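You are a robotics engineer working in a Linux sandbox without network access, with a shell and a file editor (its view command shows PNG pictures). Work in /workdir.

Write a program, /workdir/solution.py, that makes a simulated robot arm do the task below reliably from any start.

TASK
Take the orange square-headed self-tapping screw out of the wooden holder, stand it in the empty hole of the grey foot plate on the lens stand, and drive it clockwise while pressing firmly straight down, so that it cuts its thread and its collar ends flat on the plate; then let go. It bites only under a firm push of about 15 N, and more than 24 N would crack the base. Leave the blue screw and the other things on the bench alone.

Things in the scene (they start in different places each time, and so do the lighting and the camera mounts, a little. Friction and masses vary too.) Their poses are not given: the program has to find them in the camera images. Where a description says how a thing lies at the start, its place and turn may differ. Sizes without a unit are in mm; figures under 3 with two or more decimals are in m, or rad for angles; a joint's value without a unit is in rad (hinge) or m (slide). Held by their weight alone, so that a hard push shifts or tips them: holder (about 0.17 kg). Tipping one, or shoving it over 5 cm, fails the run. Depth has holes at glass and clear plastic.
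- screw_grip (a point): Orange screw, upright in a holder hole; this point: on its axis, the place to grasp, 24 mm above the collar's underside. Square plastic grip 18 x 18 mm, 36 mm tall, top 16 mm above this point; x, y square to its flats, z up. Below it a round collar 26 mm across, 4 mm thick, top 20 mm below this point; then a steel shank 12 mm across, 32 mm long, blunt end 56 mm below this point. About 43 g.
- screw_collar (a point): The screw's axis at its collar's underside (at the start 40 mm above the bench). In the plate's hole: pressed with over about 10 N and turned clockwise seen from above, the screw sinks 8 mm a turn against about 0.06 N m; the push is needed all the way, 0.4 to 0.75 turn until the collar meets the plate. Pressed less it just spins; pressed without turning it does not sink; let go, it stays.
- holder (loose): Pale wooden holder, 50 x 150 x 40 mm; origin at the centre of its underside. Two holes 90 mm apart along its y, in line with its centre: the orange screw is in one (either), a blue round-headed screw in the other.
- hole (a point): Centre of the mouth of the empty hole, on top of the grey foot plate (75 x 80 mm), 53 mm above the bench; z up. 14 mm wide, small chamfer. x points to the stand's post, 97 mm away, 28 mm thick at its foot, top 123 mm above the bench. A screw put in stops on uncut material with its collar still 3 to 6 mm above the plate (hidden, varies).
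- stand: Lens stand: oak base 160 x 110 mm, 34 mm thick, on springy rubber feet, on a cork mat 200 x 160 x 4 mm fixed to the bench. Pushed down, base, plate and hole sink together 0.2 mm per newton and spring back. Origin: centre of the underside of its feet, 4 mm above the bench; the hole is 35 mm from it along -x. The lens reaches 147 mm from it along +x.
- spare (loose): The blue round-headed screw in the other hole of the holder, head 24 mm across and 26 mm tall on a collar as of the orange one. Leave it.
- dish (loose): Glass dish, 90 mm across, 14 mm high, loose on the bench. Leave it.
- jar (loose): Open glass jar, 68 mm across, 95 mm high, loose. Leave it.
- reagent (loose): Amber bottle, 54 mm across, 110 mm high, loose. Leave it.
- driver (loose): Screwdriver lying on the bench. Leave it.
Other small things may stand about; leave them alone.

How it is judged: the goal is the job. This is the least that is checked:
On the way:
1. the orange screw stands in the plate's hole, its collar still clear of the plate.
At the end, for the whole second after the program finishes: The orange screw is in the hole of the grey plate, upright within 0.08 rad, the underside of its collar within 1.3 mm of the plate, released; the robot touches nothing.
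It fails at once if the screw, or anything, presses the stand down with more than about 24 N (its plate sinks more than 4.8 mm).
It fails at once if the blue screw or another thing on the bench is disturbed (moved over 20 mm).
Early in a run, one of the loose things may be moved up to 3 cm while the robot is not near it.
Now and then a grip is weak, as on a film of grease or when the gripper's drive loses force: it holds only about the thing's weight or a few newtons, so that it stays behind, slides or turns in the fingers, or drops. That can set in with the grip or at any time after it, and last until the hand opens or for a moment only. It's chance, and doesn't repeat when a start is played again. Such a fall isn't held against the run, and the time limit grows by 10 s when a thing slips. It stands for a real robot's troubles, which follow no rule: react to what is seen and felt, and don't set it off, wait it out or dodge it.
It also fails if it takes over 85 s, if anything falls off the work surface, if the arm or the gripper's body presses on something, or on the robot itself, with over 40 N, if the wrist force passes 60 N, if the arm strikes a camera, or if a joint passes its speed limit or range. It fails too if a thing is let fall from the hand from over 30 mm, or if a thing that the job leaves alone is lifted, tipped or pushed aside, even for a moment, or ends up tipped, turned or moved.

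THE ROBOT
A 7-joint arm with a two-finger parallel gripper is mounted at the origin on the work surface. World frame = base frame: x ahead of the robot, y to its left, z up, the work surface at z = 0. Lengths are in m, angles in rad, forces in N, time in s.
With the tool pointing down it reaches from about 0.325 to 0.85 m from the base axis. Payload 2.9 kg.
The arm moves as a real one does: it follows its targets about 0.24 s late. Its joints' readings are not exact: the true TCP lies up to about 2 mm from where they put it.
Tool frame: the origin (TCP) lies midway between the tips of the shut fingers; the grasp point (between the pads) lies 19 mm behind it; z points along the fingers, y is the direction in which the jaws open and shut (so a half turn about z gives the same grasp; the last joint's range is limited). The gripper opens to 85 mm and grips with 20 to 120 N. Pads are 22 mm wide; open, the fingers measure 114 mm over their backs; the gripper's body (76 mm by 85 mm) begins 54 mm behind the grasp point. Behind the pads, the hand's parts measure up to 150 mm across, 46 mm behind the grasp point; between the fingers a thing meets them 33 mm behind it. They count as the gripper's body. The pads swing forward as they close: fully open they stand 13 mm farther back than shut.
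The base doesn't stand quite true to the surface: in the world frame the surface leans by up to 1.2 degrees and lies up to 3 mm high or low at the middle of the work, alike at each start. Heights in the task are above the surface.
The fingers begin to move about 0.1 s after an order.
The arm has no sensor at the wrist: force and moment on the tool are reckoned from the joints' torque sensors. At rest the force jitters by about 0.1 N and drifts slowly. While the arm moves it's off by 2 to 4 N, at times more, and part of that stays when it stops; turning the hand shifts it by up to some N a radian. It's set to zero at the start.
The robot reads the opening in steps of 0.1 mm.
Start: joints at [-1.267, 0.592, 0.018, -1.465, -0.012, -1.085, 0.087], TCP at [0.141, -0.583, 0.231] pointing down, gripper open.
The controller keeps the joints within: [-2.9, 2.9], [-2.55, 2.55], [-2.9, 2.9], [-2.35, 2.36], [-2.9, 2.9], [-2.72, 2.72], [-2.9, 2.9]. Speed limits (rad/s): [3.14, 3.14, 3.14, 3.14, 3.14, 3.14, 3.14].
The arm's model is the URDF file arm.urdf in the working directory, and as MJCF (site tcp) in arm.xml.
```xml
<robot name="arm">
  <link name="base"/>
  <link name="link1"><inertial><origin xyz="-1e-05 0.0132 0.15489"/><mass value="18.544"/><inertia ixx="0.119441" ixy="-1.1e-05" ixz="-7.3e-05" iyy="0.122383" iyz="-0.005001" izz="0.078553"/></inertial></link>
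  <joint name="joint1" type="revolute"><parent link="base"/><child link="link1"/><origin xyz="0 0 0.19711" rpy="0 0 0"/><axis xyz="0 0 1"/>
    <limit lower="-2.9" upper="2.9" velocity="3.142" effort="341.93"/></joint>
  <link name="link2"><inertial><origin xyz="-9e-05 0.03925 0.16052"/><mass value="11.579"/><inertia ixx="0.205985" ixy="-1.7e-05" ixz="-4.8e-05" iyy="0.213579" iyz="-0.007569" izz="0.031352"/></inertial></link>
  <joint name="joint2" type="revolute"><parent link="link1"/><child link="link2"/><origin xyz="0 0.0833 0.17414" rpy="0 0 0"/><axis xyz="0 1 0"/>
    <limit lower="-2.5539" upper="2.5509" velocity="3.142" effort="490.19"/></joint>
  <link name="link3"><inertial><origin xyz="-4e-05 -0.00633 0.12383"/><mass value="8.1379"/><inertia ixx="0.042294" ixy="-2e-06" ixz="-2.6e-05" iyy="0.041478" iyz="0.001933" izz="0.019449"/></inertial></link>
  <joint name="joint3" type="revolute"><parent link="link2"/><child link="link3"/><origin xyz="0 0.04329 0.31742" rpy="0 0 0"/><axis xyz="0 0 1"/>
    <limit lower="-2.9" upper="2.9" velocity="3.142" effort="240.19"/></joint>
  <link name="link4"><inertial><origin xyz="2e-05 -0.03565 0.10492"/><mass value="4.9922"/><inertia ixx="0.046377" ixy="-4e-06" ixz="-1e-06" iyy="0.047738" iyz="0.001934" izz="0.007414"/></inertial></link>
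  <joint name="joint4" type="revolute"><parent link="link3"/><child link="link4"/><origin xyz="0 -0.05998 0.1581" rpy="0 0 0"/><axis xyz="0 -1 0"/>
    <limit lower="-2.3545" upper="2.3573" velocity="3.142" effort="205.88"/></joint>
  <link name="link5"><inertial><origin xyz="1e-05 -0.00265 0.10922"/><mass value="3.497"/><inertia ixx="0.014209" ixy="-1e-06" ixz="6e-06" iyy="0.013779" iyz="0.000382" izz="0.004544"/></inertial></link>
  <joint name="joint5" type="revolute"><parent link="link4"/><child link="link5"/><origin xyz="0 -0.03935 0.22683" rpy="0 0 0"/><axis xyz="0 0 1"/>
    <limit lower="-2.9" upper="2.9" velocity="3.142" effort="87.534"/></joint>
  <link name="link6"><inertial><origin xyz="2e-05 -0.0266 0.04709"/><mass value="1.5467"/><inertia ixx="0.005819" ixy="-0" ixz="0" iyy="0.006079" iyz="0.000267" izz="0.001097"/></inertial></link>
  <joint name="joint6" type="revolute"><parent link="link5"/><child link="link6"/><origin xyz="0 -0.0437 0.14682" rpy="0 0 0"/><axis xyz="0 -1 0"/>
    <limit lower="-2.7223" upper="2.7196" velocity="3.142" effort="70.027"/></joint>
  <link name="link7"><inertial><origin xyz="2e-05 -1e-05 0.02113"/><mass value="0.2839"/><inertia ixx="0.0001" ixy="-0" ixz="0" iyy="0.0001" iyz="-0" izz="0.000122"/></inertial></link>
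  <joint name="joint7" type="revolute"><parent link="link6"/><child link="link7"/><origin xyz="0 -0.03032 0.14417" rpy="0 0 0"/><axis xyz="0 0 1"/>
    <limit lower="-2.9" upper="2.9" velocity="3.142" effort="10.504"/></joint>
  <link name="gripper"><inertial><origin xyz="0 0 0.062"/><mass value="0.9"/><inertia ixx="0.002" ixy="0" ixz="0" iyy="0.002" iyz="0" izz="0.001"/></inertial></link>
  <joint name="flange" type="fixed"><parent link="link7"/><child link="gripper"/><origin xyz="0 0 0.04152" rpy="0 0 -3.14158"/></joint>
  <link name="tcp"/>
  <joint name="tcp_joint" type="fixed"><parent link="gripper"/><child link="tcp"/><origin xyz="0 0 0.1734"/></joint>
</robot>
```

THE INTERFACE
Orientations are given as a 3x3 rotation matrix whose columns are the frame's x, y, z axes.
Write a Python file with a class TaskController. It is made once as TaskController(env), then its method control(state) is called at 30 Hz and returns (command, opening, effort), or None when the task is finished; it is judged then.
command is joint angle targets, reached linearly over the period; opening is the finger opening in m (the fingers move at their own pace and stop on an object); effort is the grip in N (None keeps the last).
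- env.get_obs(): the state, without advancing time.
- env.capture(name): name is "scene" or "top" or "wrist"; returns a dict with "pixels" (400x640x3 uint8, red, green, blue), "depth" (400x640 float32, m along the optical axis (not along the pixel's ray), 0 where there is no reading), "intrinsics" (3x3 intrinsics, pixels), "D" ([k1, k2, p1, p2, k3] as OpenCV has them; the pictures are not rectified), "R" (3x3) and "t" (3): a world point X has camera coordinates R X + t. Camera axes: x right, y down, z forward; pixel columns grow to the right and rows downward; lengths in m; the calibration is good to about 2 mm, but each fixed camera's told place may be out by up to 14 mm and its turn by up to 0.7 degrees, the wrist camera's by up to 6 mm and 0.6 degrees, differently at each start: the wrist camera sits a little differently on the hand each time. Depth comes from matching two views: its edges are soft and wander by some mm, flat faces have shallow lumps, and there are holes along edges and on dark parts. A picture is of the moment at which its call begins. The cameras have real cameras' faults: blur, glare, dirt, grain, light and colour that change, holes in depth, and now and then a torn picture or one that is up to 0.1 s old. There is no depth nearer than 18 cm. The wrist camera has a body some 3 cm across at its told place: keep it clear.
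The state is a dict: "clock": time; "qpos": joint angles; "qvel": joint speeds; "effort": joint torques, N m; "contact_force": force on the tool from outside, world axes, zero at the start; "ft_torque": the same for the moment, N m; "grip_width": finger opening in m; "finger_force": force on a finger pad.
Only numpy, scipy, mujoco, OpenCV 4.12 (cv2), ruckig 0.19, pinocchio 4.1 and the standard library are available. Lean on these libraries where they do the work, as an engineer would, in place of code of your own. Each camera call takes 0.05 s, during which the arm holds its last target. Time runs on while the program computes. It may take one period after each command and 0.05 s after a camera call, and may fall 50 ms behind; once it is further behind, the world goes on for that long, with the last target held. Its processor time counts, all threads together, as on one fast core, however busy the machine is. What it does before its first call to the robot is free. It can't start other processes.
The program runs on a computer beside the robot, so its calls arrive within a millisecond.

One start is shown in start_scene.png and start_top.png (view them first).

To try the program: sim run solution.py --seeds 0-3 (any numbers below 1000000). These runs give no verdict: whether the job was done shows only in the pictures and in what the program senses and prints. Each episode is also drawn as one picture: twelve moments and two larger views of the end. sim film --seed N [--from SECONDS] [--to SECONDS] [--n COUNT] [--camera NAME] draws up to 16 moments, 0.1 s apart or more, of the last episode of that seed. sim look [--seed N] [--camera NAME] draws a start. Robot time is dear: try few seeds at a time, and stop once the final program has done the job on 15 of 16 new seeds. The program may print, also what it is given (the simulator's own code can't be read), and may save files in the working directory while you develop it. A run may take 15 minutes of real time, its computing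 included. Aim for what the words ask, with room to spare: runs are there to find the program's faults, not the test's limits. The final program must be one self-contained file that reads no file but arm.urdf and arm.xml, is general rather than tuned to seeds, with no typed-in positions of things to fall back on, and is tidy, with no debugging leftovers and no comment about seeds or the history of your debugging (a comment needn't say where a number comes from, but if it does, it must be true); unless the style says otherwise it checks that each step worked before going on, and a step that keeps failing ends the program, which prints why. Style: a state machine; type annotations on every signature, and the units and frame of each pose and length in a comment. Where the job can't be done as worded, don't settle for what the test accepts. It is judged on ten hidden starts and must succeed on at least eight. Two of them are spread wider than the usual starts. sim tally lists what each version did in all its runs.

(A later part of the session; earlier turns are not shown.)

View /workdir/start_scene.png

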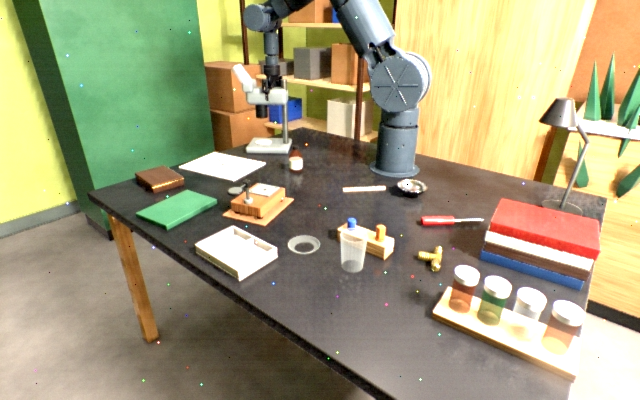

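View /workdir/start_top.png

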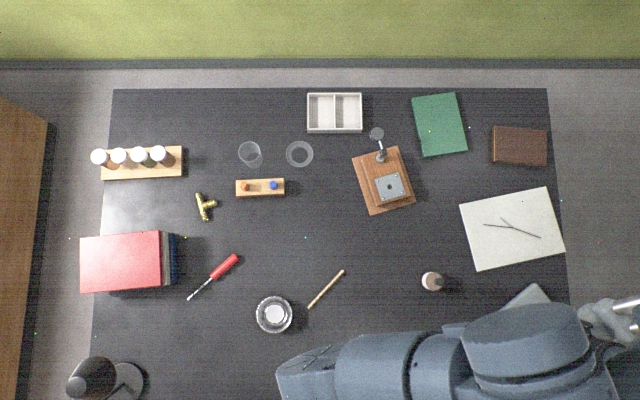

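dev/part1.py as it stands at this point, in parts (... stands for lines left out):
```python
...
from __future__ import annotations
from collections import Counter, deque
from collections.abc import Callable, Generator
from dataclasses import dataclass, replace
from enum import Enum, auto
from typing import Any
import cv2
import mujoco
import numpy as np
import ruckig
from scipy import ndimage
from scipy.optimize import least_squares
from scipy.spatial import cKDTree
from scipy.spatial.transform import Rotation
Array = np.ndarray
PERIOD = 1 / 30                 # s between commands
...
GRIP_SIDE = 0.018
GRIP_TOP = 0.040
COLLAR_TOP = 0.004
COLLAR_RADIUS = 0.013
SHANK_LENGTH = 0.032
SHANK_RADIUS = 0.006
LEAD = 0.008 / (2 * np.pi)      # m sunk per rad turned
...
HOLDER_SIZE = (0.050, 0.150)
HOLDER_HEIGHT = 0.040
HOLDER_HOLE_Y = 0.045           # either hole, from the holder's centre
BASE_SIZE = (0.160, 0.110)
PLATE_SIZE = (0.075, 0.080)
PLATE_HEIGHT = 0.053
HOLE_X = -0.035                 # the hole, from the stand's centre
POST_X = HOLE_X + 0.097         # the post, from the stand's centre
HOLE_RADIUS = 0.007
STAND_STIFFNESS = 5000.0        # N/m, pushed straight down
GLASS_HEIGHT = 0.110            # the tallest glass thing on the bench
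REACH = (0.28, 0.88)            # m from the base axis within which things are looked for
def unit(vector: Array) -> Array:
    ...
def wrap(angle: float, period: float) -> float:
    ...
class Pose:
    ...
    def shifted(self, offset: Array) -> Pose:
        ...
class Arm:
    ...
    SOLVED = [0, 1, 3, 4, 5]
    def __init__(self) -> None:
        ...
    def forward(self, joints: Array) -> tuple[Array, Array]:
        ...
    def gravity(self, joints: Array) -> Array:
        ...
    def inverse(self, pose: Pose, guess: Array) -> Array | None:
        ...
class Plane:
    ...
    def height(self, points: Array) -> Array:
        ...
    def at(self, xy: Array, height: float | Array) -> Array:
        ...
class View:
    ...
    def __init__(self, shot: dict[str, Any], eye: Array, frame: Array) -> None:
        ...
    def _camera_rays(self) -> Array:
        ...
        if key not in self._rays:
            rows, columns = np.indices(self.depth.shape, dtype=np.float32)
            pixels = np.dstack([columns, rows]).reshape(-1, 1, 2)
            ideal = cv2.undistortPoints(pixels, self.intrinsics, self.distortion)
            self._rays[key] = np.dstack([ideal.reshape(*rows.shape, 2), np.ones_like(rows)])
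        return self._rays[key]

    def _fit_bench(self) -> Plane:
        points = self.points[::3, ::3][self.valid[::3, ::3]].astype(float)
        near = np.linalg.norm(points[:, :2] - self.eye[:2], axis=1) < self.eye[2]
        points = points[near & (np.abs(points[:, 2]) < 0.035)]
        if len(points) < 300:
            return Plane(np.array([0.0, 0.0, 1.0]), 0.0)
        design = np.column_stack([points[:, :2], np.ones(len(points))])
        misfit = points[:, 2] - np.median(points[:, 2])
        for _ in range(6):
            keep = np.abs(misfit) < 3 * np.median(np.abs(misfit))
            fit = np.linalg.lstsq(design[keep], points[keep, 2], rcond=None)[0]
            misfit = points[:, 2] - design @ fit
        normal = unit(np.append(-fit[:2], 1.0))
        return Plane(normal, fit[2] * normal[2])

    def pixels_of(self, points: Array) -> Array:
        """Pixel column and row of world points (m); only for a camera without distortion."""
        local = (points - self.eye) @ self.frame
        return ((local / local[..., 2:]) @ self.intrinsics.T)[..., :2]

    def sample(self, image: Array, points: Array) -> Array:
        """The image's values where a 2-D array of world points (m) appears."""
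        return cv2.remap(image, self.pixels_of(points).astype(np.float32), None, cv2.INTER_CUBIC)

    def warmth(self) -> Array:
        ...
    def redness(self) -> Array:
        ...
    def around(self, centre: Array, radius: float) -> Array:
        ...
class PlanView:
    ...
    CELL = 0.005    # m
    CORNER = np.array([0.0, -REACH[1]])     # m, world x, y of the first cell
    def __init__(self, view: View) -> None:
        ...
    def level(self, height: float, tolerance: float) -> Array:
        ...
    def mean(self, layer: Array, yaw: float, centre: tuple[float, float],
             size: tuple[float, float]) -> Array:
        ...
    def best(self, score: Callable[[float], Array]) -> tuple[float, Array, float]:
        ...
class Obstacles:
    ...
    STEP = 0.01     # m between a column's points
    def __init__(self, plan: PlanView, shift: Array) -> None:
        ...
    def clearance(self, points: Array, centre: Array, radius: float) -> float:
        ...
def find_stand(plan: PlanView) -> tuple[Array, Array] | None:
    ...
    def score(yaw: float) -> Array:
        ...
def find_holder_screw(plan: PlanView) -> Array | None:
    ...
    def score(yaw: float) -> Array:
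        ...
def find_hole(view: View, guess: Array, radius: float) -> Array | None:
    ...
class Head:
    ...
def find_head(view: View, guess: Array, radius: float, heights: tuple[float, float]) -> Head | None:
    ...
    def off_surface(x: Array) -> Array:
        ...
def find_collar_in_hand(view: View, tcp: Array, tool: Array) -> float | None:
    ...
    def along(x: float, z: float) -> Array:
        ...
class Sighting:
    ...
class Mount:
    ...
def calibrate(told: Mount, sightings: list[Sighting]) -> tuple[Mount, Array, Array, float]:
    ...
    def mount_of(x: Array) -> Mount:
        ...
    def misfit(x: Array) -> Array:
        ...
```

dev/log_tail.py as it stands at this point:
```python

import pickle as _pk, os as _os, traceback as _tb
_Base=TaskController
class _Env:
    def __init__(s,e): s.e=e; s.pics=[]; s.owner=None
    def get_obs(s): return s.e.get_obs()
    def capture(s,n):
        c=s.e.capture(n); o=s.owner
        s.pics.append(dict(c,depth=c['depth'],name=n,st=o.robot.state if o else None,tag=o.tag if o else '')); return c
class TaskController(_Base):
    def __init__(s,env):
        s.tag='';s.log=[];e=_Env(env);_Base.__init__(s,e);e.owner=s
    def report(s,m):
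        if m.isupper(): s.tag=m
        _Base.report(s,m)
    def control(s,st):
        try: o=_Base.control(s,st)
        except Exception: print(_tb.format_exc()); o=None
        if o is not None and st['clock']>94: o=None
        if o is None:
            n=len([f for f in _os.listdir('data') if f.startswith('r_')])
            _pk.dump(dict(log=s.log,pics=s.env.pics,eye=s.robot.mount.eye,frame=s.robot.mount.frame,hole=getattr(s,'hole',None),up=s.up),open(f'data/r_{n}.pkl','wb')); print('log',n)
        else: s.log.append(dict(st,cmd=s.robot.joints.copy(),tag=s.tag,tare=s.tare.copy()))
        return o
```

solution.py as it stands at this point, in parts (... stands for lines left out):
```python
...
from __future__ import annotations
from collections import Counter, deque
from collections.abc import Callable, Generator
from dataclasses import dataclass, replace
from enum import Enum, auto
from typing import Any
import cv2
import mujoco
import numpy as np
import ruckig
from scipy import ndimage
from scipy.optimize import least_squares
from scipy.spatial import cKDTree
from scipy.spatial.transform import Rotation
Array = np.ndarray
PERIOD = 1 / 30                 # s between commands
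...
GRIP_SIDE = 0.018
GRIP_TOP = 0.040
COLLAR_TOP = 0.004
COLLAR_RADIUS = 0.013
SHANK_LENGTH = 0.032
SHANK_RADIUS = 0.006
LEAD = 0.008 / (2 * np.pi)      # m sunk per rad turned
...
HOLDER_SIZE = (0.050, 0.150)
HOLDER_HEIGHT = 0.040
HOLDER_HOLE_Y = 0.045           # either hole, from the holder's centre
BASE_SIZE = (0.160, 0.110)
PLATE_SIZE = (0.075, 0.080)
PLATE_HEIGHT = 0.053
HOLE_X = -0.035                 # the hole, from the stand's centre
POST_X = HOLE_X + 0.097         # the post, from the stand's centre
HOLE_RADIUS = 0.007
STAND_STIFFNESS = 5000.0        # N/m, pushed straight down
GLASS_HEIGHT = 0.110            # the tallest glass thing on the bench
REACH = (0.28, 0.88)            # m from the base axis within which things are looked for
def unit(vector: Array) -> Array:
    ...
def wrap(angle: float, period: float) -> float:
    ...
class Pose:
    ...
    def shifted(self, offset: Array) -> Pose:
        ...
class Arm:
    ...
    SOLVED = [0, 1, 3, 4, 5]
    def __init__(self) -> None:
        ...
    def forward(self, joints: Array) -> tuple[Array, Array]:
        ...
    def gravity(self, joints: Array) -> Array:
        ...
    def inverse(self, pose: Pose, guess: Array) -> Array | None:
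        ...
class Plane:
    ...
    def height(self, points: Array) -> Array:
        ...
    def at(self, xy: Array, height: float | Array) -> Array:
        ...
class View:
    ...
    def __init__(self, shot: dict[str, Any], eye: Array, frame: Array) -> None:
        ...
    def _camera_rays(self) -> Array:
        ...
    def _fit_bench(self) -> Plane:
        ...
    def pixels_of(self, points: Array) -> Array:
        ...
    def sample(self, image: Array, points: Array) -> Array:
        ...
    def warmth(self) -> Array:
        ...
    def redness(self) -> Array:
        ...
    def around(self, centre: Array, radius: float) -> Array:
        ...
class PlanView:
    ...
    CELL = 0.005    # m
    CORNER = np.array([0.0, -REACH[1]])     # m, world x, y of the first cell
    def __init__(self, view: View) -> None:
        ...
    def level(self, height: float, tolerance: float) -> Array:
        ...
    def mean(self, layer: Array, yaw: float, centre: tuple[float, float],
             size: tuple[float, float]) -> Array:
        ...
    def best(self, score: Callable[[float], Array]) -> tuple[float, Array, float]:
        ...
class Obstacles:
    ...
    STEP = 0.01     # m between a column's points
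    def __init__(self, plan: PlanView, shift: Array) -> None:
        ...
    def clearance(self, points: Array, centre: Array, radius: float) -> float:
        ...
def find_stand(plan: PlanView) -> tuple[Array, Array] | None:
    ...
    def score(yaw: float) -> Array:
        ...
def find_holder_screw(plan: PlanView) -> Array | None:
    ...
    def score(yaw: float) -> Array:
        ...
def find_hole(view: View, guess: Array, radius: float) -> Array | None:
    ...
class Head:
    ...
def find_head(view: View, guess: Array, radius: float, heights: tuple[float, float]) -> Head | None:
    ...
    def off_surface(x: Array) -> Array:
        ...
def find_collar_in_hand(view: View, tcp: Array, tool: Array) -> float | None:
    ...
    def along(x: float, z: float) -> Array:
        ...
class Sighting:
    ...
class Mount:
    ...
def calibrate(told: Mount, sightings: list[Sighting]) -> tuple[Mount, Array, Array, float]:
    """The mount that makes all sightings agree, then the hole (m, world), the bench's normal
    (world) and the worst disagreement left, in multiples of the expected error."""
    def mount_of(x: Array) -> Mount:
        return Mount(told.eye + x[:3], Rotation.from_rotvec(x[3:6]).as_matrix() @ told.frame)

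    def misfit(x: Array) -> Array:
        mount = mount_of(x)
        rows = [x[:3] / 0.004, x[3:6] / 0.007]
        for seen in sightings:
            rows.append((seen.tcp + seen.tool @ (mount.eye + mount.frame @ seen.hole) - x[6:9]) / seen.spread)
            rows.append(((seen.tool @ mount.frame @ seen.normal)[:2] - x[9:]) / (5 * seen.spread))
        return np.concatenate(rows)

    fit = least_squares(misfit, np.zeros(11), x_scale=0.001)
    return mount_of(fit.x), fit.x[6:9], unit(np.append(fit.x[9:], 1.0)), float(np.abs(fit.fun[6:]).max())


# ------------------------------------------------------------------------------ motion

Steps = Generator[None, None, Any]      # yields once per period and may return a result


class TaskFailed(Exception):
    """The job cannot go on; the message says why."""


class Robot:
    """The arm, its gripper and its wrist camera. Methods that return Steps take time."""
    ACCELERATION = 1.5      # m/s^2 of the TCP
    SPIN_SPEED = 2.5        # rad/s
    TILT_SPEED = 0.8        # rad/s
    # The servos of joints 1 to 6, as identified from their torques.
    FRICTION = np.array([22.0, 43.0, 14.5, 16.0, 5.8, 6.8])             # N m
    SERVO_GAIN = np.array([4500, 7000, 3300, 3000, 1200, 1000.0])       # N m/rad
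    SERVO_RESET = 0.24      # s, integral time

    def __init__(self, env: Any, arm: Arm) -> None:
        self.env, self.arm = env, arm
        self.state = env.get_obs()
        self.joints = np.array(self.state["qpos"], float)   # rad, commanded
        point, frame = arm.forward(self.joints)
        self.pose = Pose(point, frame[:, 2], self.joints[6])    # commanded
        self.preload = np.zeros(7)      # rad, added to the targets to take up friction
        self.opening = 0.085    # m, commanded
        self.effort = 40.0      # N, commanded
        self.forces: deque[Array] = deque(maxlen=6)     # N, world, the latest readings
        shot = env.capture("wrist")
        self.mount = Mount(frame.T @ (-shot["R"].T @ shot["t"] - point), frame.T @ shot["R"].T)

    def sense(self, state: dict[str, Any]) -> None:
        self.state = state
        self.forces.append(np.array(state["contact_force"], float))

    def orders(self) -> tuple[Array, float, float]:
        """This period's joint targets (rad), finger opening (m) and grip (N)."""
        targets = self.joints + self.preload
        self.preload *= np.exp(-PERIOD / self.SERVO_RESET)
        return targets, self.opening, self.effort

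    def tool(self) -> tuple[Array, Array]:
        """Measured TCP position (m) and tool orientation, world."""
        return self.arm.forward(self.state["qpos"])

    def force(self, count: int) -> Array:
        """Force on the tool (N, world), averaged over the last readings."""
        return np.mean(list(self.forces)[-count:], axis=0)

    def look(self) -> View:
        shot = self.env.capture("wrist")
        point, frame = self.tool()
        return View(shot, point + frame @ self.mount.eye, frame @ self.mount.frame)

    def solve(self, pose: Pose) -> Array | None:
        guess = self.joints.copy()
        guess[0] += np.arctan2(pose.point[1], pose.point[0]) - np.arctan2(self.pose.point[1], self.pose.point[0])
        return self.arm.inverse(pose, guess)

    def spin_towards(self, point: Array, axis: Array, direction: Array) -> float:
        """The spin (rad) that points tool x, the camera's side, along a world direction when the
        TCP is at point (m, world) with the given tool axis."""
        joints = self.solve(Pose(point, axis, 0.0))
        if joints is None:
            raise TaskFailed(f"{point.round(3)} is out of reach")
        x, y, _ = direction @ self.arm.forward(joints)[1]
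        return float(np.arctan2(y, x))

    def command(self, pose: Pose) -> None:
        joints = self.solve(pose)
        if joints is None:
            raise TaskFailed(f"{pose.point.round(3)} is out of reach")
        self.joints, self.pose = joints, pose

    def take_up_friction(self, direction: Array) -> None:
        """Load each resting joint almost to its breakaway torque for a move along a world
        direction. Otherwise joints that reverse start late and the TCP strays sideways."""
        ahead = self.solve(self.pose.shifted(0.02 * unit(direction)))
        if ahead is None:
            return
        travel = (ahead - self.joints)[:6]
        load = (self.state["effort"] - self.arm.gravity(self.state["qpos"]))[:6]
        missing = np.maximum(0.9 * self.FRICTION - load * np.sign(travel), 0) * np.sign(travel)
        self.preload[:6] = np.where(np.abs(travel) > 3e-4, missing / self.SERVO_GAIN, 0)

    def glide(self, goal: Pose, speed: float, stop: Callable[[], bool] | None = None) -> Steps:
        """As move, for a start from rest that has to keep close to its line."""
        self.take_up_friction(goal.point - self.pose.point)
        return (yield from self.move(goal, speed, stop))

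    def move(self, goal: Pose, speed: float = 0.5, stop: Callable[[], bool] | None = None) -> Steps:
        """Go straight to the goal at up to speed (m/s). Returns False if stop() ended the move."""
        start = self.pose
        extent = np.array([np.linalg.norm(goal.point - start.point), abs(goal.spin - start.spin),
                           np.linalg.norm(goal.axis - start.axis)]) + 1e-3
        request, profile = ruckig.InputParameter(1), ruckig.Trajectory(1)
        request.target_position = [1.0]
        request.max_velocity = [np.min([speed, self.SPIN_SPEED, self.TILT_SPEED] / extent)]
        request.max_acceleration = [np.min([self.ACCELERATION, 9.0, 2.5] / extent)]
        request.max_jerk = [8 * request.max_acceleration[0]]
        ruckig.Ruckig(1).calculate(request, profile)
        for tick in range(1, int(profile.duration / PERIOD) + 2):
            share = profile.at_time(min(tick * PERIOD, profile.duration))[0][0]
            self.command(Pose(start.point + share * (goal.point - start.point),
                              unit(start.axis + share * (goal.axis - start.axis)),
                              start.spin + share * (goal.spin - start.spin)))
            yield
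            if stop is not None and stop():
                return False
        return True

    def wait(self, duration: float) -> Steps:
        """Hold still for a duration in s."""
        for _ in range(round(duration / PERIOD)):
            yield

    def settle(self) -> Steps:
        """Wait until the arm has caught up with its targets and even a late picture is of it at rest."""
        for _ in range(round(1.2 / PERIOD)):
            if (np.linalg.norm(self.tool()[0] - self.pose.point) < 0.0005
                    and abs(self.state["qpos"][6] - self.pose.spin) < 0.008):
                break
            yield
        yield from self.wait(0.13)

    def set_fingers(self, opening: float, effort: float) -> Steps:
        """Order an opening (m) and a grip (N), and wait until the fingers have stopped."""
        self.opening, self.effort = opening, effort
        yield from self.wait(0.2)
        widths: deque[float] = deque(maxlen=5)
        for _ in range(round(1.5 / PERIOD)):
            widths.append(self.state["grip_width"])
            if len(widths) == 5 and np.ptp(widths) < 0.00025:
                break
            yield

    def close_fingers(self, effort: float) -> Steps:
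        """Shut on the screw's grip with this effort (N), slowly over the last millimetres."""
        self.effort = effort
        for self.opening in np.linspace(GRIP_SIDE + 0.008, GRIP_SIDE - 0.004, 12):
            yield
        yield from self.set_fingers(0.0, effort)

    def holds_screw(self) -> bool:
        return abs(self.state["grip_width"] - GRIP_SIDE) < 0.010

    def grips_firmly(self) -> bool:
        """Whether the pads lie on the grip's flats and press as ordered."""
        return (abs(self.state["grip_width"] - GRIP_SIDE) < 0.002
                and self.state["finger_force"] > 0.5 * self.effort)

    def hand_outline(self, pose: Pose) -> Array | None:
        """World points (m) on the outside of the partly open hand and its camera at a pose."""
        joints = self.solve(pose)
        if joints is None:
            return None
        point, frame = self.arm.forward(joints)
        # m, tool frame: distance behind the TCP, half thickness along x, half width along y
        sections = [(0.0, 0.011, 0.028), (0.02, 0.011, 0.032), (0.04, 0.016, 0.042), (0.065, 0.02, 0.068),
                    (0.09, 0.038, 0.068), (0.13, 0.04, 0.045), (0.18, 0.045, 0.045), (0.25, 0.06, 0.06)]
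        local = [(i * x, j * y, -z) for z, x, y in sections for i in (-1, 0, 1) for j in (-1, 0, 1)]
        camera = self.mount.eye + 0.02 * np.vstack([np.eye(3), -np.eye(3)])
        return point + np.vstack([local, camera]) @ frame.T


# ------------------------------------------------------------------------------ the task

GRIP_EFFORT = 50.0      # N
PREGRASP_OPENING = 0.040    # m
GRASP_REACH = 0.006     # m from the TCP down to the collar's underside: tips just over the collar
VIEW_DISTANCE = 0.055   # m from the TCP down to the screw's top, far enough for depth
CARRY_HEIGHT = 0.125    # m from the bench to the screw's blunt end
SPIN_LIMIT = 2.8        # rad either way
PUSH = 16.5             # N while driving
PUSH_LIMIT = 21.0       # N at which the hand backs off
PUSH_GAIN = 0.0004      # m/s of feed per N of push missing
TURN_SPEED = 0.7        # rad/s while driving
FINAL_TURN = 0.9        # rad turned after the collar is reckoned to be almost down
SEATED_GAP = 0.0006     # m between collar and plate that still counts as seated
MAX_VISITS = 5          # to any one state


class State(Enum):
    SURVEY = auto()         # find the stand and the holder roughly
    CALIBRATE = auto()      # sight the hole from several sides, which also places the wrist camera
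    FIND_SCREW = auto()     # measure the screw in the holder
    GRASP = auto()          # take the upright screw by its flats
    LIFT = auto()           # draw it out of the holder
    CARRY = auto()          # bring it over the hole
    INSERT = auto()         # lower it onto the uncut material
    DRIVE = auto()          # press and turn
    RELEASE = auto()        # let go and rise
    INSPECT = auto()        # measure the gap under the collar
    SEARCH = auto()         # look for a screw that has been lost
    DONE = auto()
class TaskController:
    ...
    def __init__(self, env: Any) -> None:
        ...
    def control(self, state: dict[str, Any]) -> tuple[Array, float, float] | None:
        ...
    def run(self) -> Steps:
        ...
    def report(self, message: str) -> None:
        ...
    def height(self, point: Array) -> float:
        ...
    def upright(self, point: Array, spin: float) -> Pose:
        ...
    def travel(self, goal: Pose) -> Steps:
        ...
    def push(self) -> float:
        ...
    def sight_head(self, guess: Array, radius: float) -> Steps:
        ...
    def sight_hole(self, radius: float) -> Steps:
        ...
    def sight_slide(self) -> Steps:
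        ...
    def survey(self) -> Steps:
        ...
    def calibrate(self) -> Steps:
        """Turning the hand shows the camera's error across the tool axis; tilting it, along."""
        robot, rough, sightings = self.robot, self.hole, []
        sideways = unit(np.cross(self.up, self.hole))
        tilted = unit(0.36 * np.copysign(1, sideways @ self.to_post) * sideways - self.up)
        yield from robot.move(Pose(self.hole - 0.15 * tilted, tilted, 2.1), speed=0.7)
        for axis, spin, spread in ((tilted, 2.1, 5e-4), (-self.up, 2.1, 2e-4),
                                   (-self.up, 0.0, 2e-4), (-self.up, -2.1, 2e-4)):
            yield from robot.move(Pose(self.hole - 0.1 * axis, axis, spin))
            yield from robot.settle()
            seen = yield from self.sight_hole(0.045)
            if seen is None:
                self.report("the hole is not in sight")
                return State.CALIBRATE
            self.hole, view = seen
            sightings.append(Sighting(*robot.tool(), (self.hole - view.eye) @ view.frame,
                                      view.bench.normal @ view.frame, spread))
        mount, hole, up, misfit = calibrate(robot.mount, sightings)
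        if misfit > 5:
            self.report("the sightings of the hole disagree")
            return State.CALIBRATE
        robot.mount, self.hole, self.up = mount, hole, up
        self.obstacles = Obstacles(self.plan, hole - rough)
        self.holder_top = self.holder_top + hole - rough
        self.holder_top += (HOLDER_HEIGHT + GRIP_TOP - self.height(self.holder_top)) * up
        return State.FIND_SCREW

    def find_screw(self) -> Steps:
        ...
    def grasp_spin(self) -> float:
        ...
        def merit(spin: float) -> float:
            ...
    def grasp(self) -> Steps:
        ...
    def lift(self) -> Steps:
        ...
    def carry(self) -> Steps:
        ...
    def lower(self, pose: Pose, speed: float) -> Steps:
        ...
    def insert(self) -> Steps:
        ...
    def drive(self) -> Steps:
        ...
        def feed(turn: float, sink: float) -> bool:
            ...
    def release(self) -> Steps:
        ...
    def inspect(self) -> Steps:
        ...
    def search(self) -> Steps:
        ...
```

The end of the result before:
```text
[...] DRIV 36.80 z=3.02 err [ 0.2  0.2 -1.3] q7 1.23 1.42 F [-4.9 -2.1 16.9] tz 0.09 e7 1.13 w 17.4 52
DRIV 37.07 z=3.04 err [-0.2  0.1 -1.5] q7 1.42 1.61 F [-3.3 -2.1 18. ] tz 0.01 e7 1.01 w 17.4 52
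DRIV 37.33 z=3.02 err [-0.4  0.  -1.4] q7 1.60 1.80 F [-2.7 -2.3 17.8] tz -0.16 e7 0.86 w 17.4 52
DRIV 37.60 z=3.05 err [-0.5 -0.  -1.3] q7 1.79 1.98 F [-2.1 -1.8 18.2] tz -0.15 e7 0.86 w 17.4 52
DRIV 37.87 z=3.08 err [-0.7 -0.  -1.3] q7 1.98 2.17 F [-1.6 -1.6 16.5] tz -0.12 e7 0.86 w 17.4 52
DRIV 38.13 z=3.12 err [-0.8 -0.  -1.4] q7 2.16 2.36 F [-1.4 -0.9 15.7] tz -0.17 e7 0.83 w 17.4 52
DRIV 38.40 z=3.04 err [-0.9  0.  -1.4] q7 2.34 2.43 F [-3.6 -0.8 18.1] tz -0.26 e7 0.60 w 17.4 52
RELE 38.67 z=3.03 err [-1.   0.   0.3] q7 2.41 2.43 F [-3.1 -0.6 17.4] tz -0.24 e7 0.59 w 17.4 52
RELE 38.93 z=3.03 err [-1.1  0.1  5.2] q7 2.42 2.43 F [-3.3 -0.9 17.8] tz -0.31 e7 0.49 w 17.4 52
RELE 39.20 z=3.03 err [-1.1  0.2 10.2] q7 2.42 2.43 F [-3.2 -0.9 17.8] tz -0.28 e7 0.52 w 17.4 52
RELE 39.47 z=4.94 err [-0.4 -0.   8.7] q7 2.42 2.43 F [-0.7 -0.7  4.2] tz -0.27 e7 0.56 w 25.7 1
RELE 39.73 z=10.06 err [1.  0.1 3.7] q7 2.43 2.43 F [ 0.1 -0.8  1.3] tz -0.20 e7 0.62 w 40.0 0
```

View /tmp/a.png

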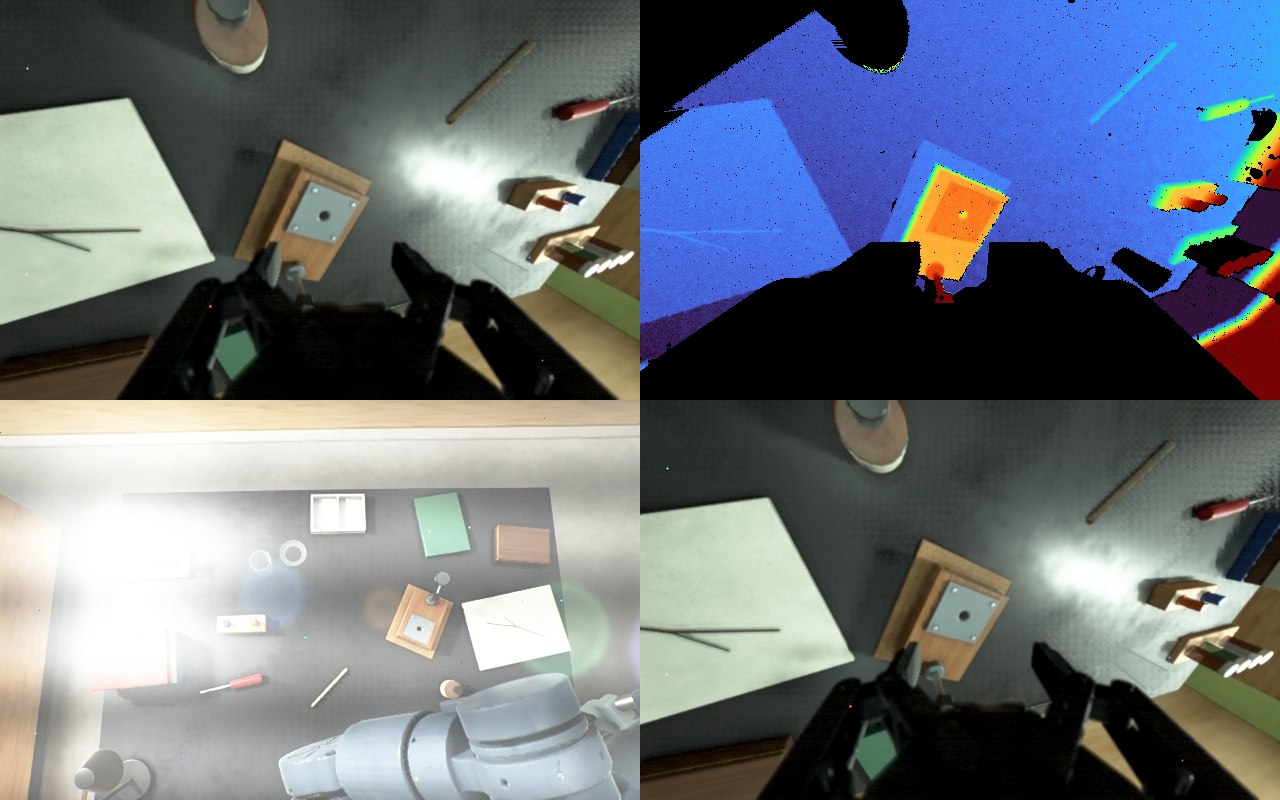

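```bash
cd /workdir/dev; python3 - <<'E'
s=open('part1.py').read()
a=s.index("    def _fit_bench"); b=s.index("    def pixels_of")
s=s[:a]+'''    def _fit_bench(self) -> Plane:
        """The plane with most points on it and few under it, so that mats and paper do not pull it."""
        points = self.points[::5, ::5][self.valid[::5, ::5]].astype(float)
        near = np.linalg.norm(points[:, :2] - self.eye[:2], axis=1) < self.eye[2]
        points = points[near & (np.abs(points[:, 2]) < 0.035)]
        if len(points) < 200:
            return Plane(np.array([0.0, 0.0, 1.0]), 0.0)
        design, z = np.column_stack([points[:, :2], np.ones(len(points))]), points[:, 2]
        tolerance = 0.001 + 0.003 * self.eye[2]
        triples = np.random.default_rng(0).integers(len(points), size=(200, 3))
        fits = (np.linalg.pinv(design[triples]) @ z[triples][..., None])[..., 0]
        above = z - fits @ design.T
        fit = fits[np.argmax((np.abs(above) < tolerance).sum(axis=1) - 3 * (above < -2 * tolerance).sum(axis=1))]
        for _ in range(4):
            keep = np.abs(z - design @ fit) < tolerance
            fit = np.linalg.lstsq(design[keep], z[keep], rcond=None)[0]
        normal = unit(np.append(-fit[:2], 1.0))
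        return Plane(normal, fit[2] * normal[2])

'''+s[b:]
open('part1.py','w').write(s)
E
cat > t9.py <<'E'
import os,pickle,time,sys; os.chdir('/workdir')
from part1 import *
np.set_printoptions(precision=2,suppress=True,linewidth=160)
arm=Arm()
def tv(c): return View(c,-c['R'].T@c['t'],c['R'].T)
ob=PlanView.best
def b(s,f):
    r=ob(s,f);print('   score %.2f'%r[0],end='');return r
PlanView.best=b
for n in sys.argv[1:]:
    d=pickle.load(open(f'data/r_{n}.pkl','rb'));pl=PlanView(tv(d['pics'][1]));print('run',n,pl.bench.normal*1e3,find_stand(pl),find_holder_screw(pl),d['hole'],d['up']*1e3)
    H=d['hole'];up=d['up'];last=None
    for c in d['pics'][2:]:
        p,R=arm.forward(c['st']['qpos']);t=time.process_time();v=View(c,p+R@d['eye'],R@d['frame']);t=time.process_time()-t
        if c['tag'] in('CALIBRATE','INSERT'):
            h=find_hole(v,H,.04 if c['tag']=='CALIBRATE' else .006);print(c['tag'],'%.1f %.2f'%(c['st']['clock'],c['st']['qpos'][6]),None if h is None else (h-H)*1e3,(v.bench.normal-up)*1e3,find_collar_in_hand(v,p,R),'%.3f'%t)
        if c['tag']=='INSPECT':
            h=find_head(v,H,.02,(.088,.1));print('INSP',(h.centre-H-.04*up)*1e3)
        if c['tag'] in('FIND_SCREW','GRASP'):
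            h=find_head(v,p,.06,(.074,.086))
            if h:print(c['tag'],'%.2f'%c['st']['qpos'][6],h.centre*1e3,round(wrap(h.yaw,np.pi/2),2))
            else:print('collar',find_collar_in_hand(v,p,R))
E
python3 t9.py 0 2 3 4; python3 t9.py 1 | head -4
```

```text
   score 1.50   score 1.78run 0 [-16.06  10.46 999.82] (array([ 0.54, -0.08,  0.07]), array([ 0.97, -0.26,  0.  ])) [0.61 0.22 0.09] [ 0.53 -0.08  0.05] [-10.77  15.24 999.83]
CALIBRATE 4.6 2.10 [ 0.6  -0.02  0.49] [-0.56  0.56 -0.01] None 0.030
CALIBRATE 4.7 2.10 [0.59 0.13 0.46] [-0.44  0.86 -0.02] None 0.058
CALIBRATE 6.6 2.10 [-0.09 -0.04  0.05] [0.36 0.11 0.  ] None 0.034
CALIBRATE 6.6 2.10 [-0.06 -0.04  0.04] [ 0.15 -0.14  0.  ] None 0.031
CALIBRATE 9.3 0.00 [-0.06  0.01  0.02] [ 0.03 -0.04  0.  ] None 0.031
CALIBRATE 9.4 0.00 [-0.1  -0.02 -0.03] [ 0.    0.07 -0.  ] None 0.031
CALIBRATE 11.4 -2.10 [ 0.06  0.04 -0.03] [ 0.24 -0.51  0.01] None 0.030
CALIBRATE 11.4 -2.10 [ 0.06  0.05 -0.  ] [ 0.34 -0.09  0.  ] None 0.031
FIND_SCREW -0.00 [609.2  218.3   78.09] -0.48
FIND_SCREW -0.00 [609.07 218.18  78.07] -0.47
FIND_SCREW -0.00 [609.23 218.04  78.1 ] -0.54
GRASP -0.61 [609.56 218.03  77.97] -0.55
GRASP -0.61 [609.97 218.13  78.05] -0.56
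GRASP -0.61 [609.72 217.92  77.93] -0.57
FIND_SCREW -0.00 [609.31 217.93  78.03] -0.54
FIND_SCREW -0.00 [609.21 218.02  78.05] -0.5
FIND_SCREW -0.00 [609.47 217.81  78.  ] -0.51
GRASP -0.60 [610.05 218.    77.94] -0.58
GRASP -0.60 [610.15 217.78  78.09] -0.54
GRASP -0.60 [609.83 217.9   78.11] -0.54
collar 0.007000000000000003
INSERT 32.0 -2.80 [0.   0.02 0.01] [ 0.4  -0.31  0.01] 0.007000000000000003 0.019
INSERT 32.1 -2.80 [ 0.01 -0.03 -0.04] [ 0.26 -0.41  0.01] 0.007000000000000003 0.019
INSERT 32.1 -2.80 [ 0.04  0.06 -0.05] [ 0.09 -0.28  0.01] 0.007500000000000003 0.020
INSERT 32.2 -2.80 [-0.1  -0.03 -0.04] [ 0.27 -0.37  0.01] 0.007000000000000003 0.031
INSERT 37.6 -2.80 None [ 0.2  -0.36  0.01] 0.007000000000000003 0.029
INSERT 37.7 -2.80 None [ 0.29 -0.49  0.01] 0.007000000000000003 0.030
INSP [-0.21 -0.51  0.07]
INSP [ 0.03 -0.44  0.07]
INSP [ 0.23 -0.88  0.16]
INSP [ 0.27 -0.63  0.33]
   score 1.50   score 1.81run 2 [ -7.08   4.57 999.96] (array([ 0.52, -0.25,  0.06]), array([ 0.97, -0.26,  0.  ])) [0.57 0.18 0.08] [ 0.52 -0.25  0.06] [ -8.87  18.7  999.79]
CALIBRATE 4.4 2.10 [-0.13  0.15 -0.19] [-1.46 -7.1   0.09] None 0.007
CALIBRATE 4.5 2.10 [-0.15  0.14 -0.14] [-2.31 -7.59  0.09] None 0.031
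CALIBRATE 6.2 2.10 [ 0.06 -0.06 -0.02] [-1.51 -7.14  0.09] None 0.019
CALIBRATE 6.2 2.10 [0.12 0.   0.01] [-1.37 -6.95  0.09] None 0.029
CALIBRATE 8.2 0.00 [-0.05 -0.1   0.04] [ 2.52 -2.41  0.06] None 0.031
CALIBRATE 8.2 0.00 [-0.05 -0.1   0.03] [ 2.61 -2.64  0.07] None 0.031
CALIBRATE 10.2 -2.10 [-0.11  0.12 -0.02] [-3.81 -1.3  -0.02] None 0.032
CALIBRATE 10.3 -2.10 [-0.    0.    0.02] [-3.6  -0.93 -0.02] None 0.020
FIND_SCREW -0.00 [571.9  184.78  77.96] 0.41
FIND_SCREW -0.00 [571.39 185.53  78.17] 0.39
FIND_SCREW -0.00 [571.51 185.73  77.98] 0.44
GRASP -1.54 [572.44 185.12  78.18] 0.38
GRASP -1.54 [572.66 185.01  78.08] 0.38
GRASP -1.54 [572.6  184.82  77.97] 0.38
collar 0.005000000000000001
INSERT 23.3 -2.80 [0.33 0.07 0.02] [-4.47 -3.62  0.01] 0.009000000000000005 0.031
INSERT 23.4 -2.80 [0.32 0.04 0.04] [-4.57 -3.41  0.01] 0.009000000000000005 0.031
INSERT 23.5 -2.80 [0.33 0.05 0.01] [-4.9  -3.35  0.  ] 0.009000000000000005 0.031
INSERT 23.6 -2.80 [0.32 0.05 0.06] [-4.84 -3.51  0.  ] 0.009000000000000005 0.031
INSERT 29.5 -2.80 None [-4.59 -3.6   0.01] 0.009000000000000005 0.030
INSERT 29.6 -2.80 None [-4.56 -3.65  0.01] 0.008500000000000004 0.018
INSP [ 0.12 -1.91  0.47]
INSP [ 0.6  -1.7   0.39]
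INSP [-0.23 -1.75  0.4 ]
INSP [-0.39 -1.9   0.31]
   score 1.44   score 1.80run 3 [-20.51  10.58 999.73] (array([ 0.59, -0.05,  0.06]), array([ 0.97, -0.26,  0.  ])) [0.58 0.22 0.08] [ 0.58 -0.06  0.05] [-10.83  15.32 999.82]
CALIBRATE 4.7 2.10 [0.57 0.25 0.45] [-0.22  0.67 -0.01] None 0.023
CALIBRATE 4.8 2.10 [0.55 0.26 0.46] [-0.18  0.26 -0.01] None 0.029
CALIBRATE 6.7 2.10 [-0.12 -0.04 -0.01] [0.42 0.1  0.  ] None 0.031
CALIBRATE 6.7 2.10 [-0.12 -0.04 -0.  ] [ 0.25 -0.07  0.  ] None 0.031
CALIBRATE 9.4 0.00 [-0.05 -0.01 -0.04] [-0.09  0.   -0.  ] None 0.018
CALIBRATE 9.5 0.00 [-0.06 -0.   -0.05] [-0.03  0.12 -0.  ] None 0.029
CALIBRATE 11.9 -2.10 [ 0.08  0.02 -0.03] [0.17 0.06 0.  ] None 0.019
CALIBRATE 12.0 -2.10 [ 0.08  0.01 -0.04] [-0.06 -0.02 -0.  ] None 0.031
FIND_SCREW -0.00 [565.93 203.41  78.24] -0.1
FIND_SCREW -0.00 [566.16 203.47  78.32] -0.09
FIND_SCREW -0.00 [566.14 203.31  78.32] -0.11
GRASP -0.99 [566.45 203.3   78.26] -0.1
GRASP -0.99 [566.53 203.27  78.28] -0.11
GRASP -0.99 [566.79 203.31  78.2 ] -0.09
collar 0.005500000000000001
INSERT 24.4 -2.80 [ 0.04  0.11 -0.07] [ 0.14 -0.04  0.  ] 0.008500000000000004 0.017
INSERT 24.4 -2.80 [ 0.03  0.13 -0.04] [ 0.19 -0.24  0.01] 0.009000000000000005 0.019
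INSERT 24.5 -2.80 [ 0.01  0.13 -0.06] [ 0.02 -0.1   0.  ] 0.009000000000000005 0.030
INSERT 24.6 -2.80 [-0.14  0.1  -0.03] [ 0.11 -0.04  0.  ] 0.008500000000000004 0.031
INSERT 30.4 -2.80 None [-0.41  0.05 -0.01] 0.008500000000000004 0.031
INSERT 30.5 -2.80 None [-0.26 -0.03 -0.  ] 0.008500000000000004 0.029
INSP [-0.16 -1.13  0.33]
INSP [ 0.03 -1.21  0.28]
INSP [-0.03 -1.05  0.37]
INSP [-0.23 -1.05  0.26]
   score 1.46   score 1.90run 4 [-16.82   5.88 999.84] (array([ 0.6 , -0.04,  0.05]), array([ 0.97, -0.26,  0.  ])) [0.44 0.03 0.08] [ 0.6  -0.05  0.05] [-11.    15.04 999.83]
CALIBRATE 4.7 2.10 [0.6  0.37 0.44] [1.77 0.83 0.  ] 0.029000000000000022 0.007
CALIBRATE 4.8 2.10 [0.57 0.3  0.47] [1.85 0.88 0.  ] 0.029000000000000022 0.029
CALIBRATE 6.6 2.10 [-0.19 -0.04 -0.04] [ 0.31  0.5  -0.  ] None 0.031
CALIBRATE 6.7 2.10 [-0.19 -0.04 -0.02] [ 0.31  0.51 -0.  ] None 0.019
CALIBRATE 9.2 0.00 [-0.03  0.06 -0.06] [-0.09  0.58 -0.01] None 0.033
CALIBRATE 9.3 0.00 [ 0.11  0.08 -0.04] [-0.19  0.54 -0.01] None 0.030
CALIBRATE 11.9 -2.10 [ 0.06 -0.09 -0.06] [ 0.03  0.07 -0.  ] None 0.030
CALIBRATE 12.0 -2.10 [ 0.07 -0.1  -0.06] [0.32 0.06 0.  ] None 0.030
FIND_SCREW -0.00 [444.74  25.26  78.03] -0.13
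FIND_SCREW -0.00 [444.85  25.32  77.84] -0.13
FIND_SCREW -0.00 [444.8   25.06  77.7 ] -0.12
GRASP -1.20 [445.05  25.33  77.96] -0.12
GRASP -1.20 [445.    25.15  77.9 ] -0.18
GRASP -1.20 [445.48  25.17  77.81] -0.16
collar 0.007500000000000003
INSERT 24.2 -2.80 [-0.14  0.2  -0.07] [0.63 0.02 0.01] 0.008000000000000004 0.031
INSERT 24.2 -2.80 [-0.    0.08 -0.08] [0.57 0.12 0.  ] 0.007500000000000003 0.028
INSERT 24.3 -2.80 [-0.04  0.13 -0.07] [0.42 0.09 0.  ] 0.007500000000000003 0.030
INSERT 24.4 -2.80 [-0.15  0.17 -0.07] [ 0.09  0.11 -0.  ] 0.008000000000000004 0.018
INSERT 29.6 -2.80 None [-0.32  0.18 -0.01] 0.008500000000000004 0.018
INSERT 29.6 -2.80 None [-0.3   0.23 -0.01] 0.008500000000000004 0.017
INSP [-0.24  0.    0.16]
INSP [-0.22 -0.18  0.33]
INSP [-0.13  0.02  0.15]
INSP [-0.24 -0.03  0.38]
   score 1.41   score 1.38run 1 [ -3.25  14.9  999.88] (array([ 0.43, -0.25,  0.06]), array([ 0.87, -0.5 ,  0.  ])) [0.46 0.25 0.08] [ 0.43 -0.25  0.06] [   0.    0. 1000.]
CALIBRATE 4.3 2.10 [20.91 -0.85 -3.47] [-12.64   3.76  -0.09] None 0.032
CALIBRATE 4.4 2.10 [20.91 -0.86 -3.4 ] [-12.69   4.08  -0.09] None 0.019
CALIBRATE 4.4 2.10 [20.93 -0.82 -3.44] [-12.05   4.28  -0.08] None 0.031
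```

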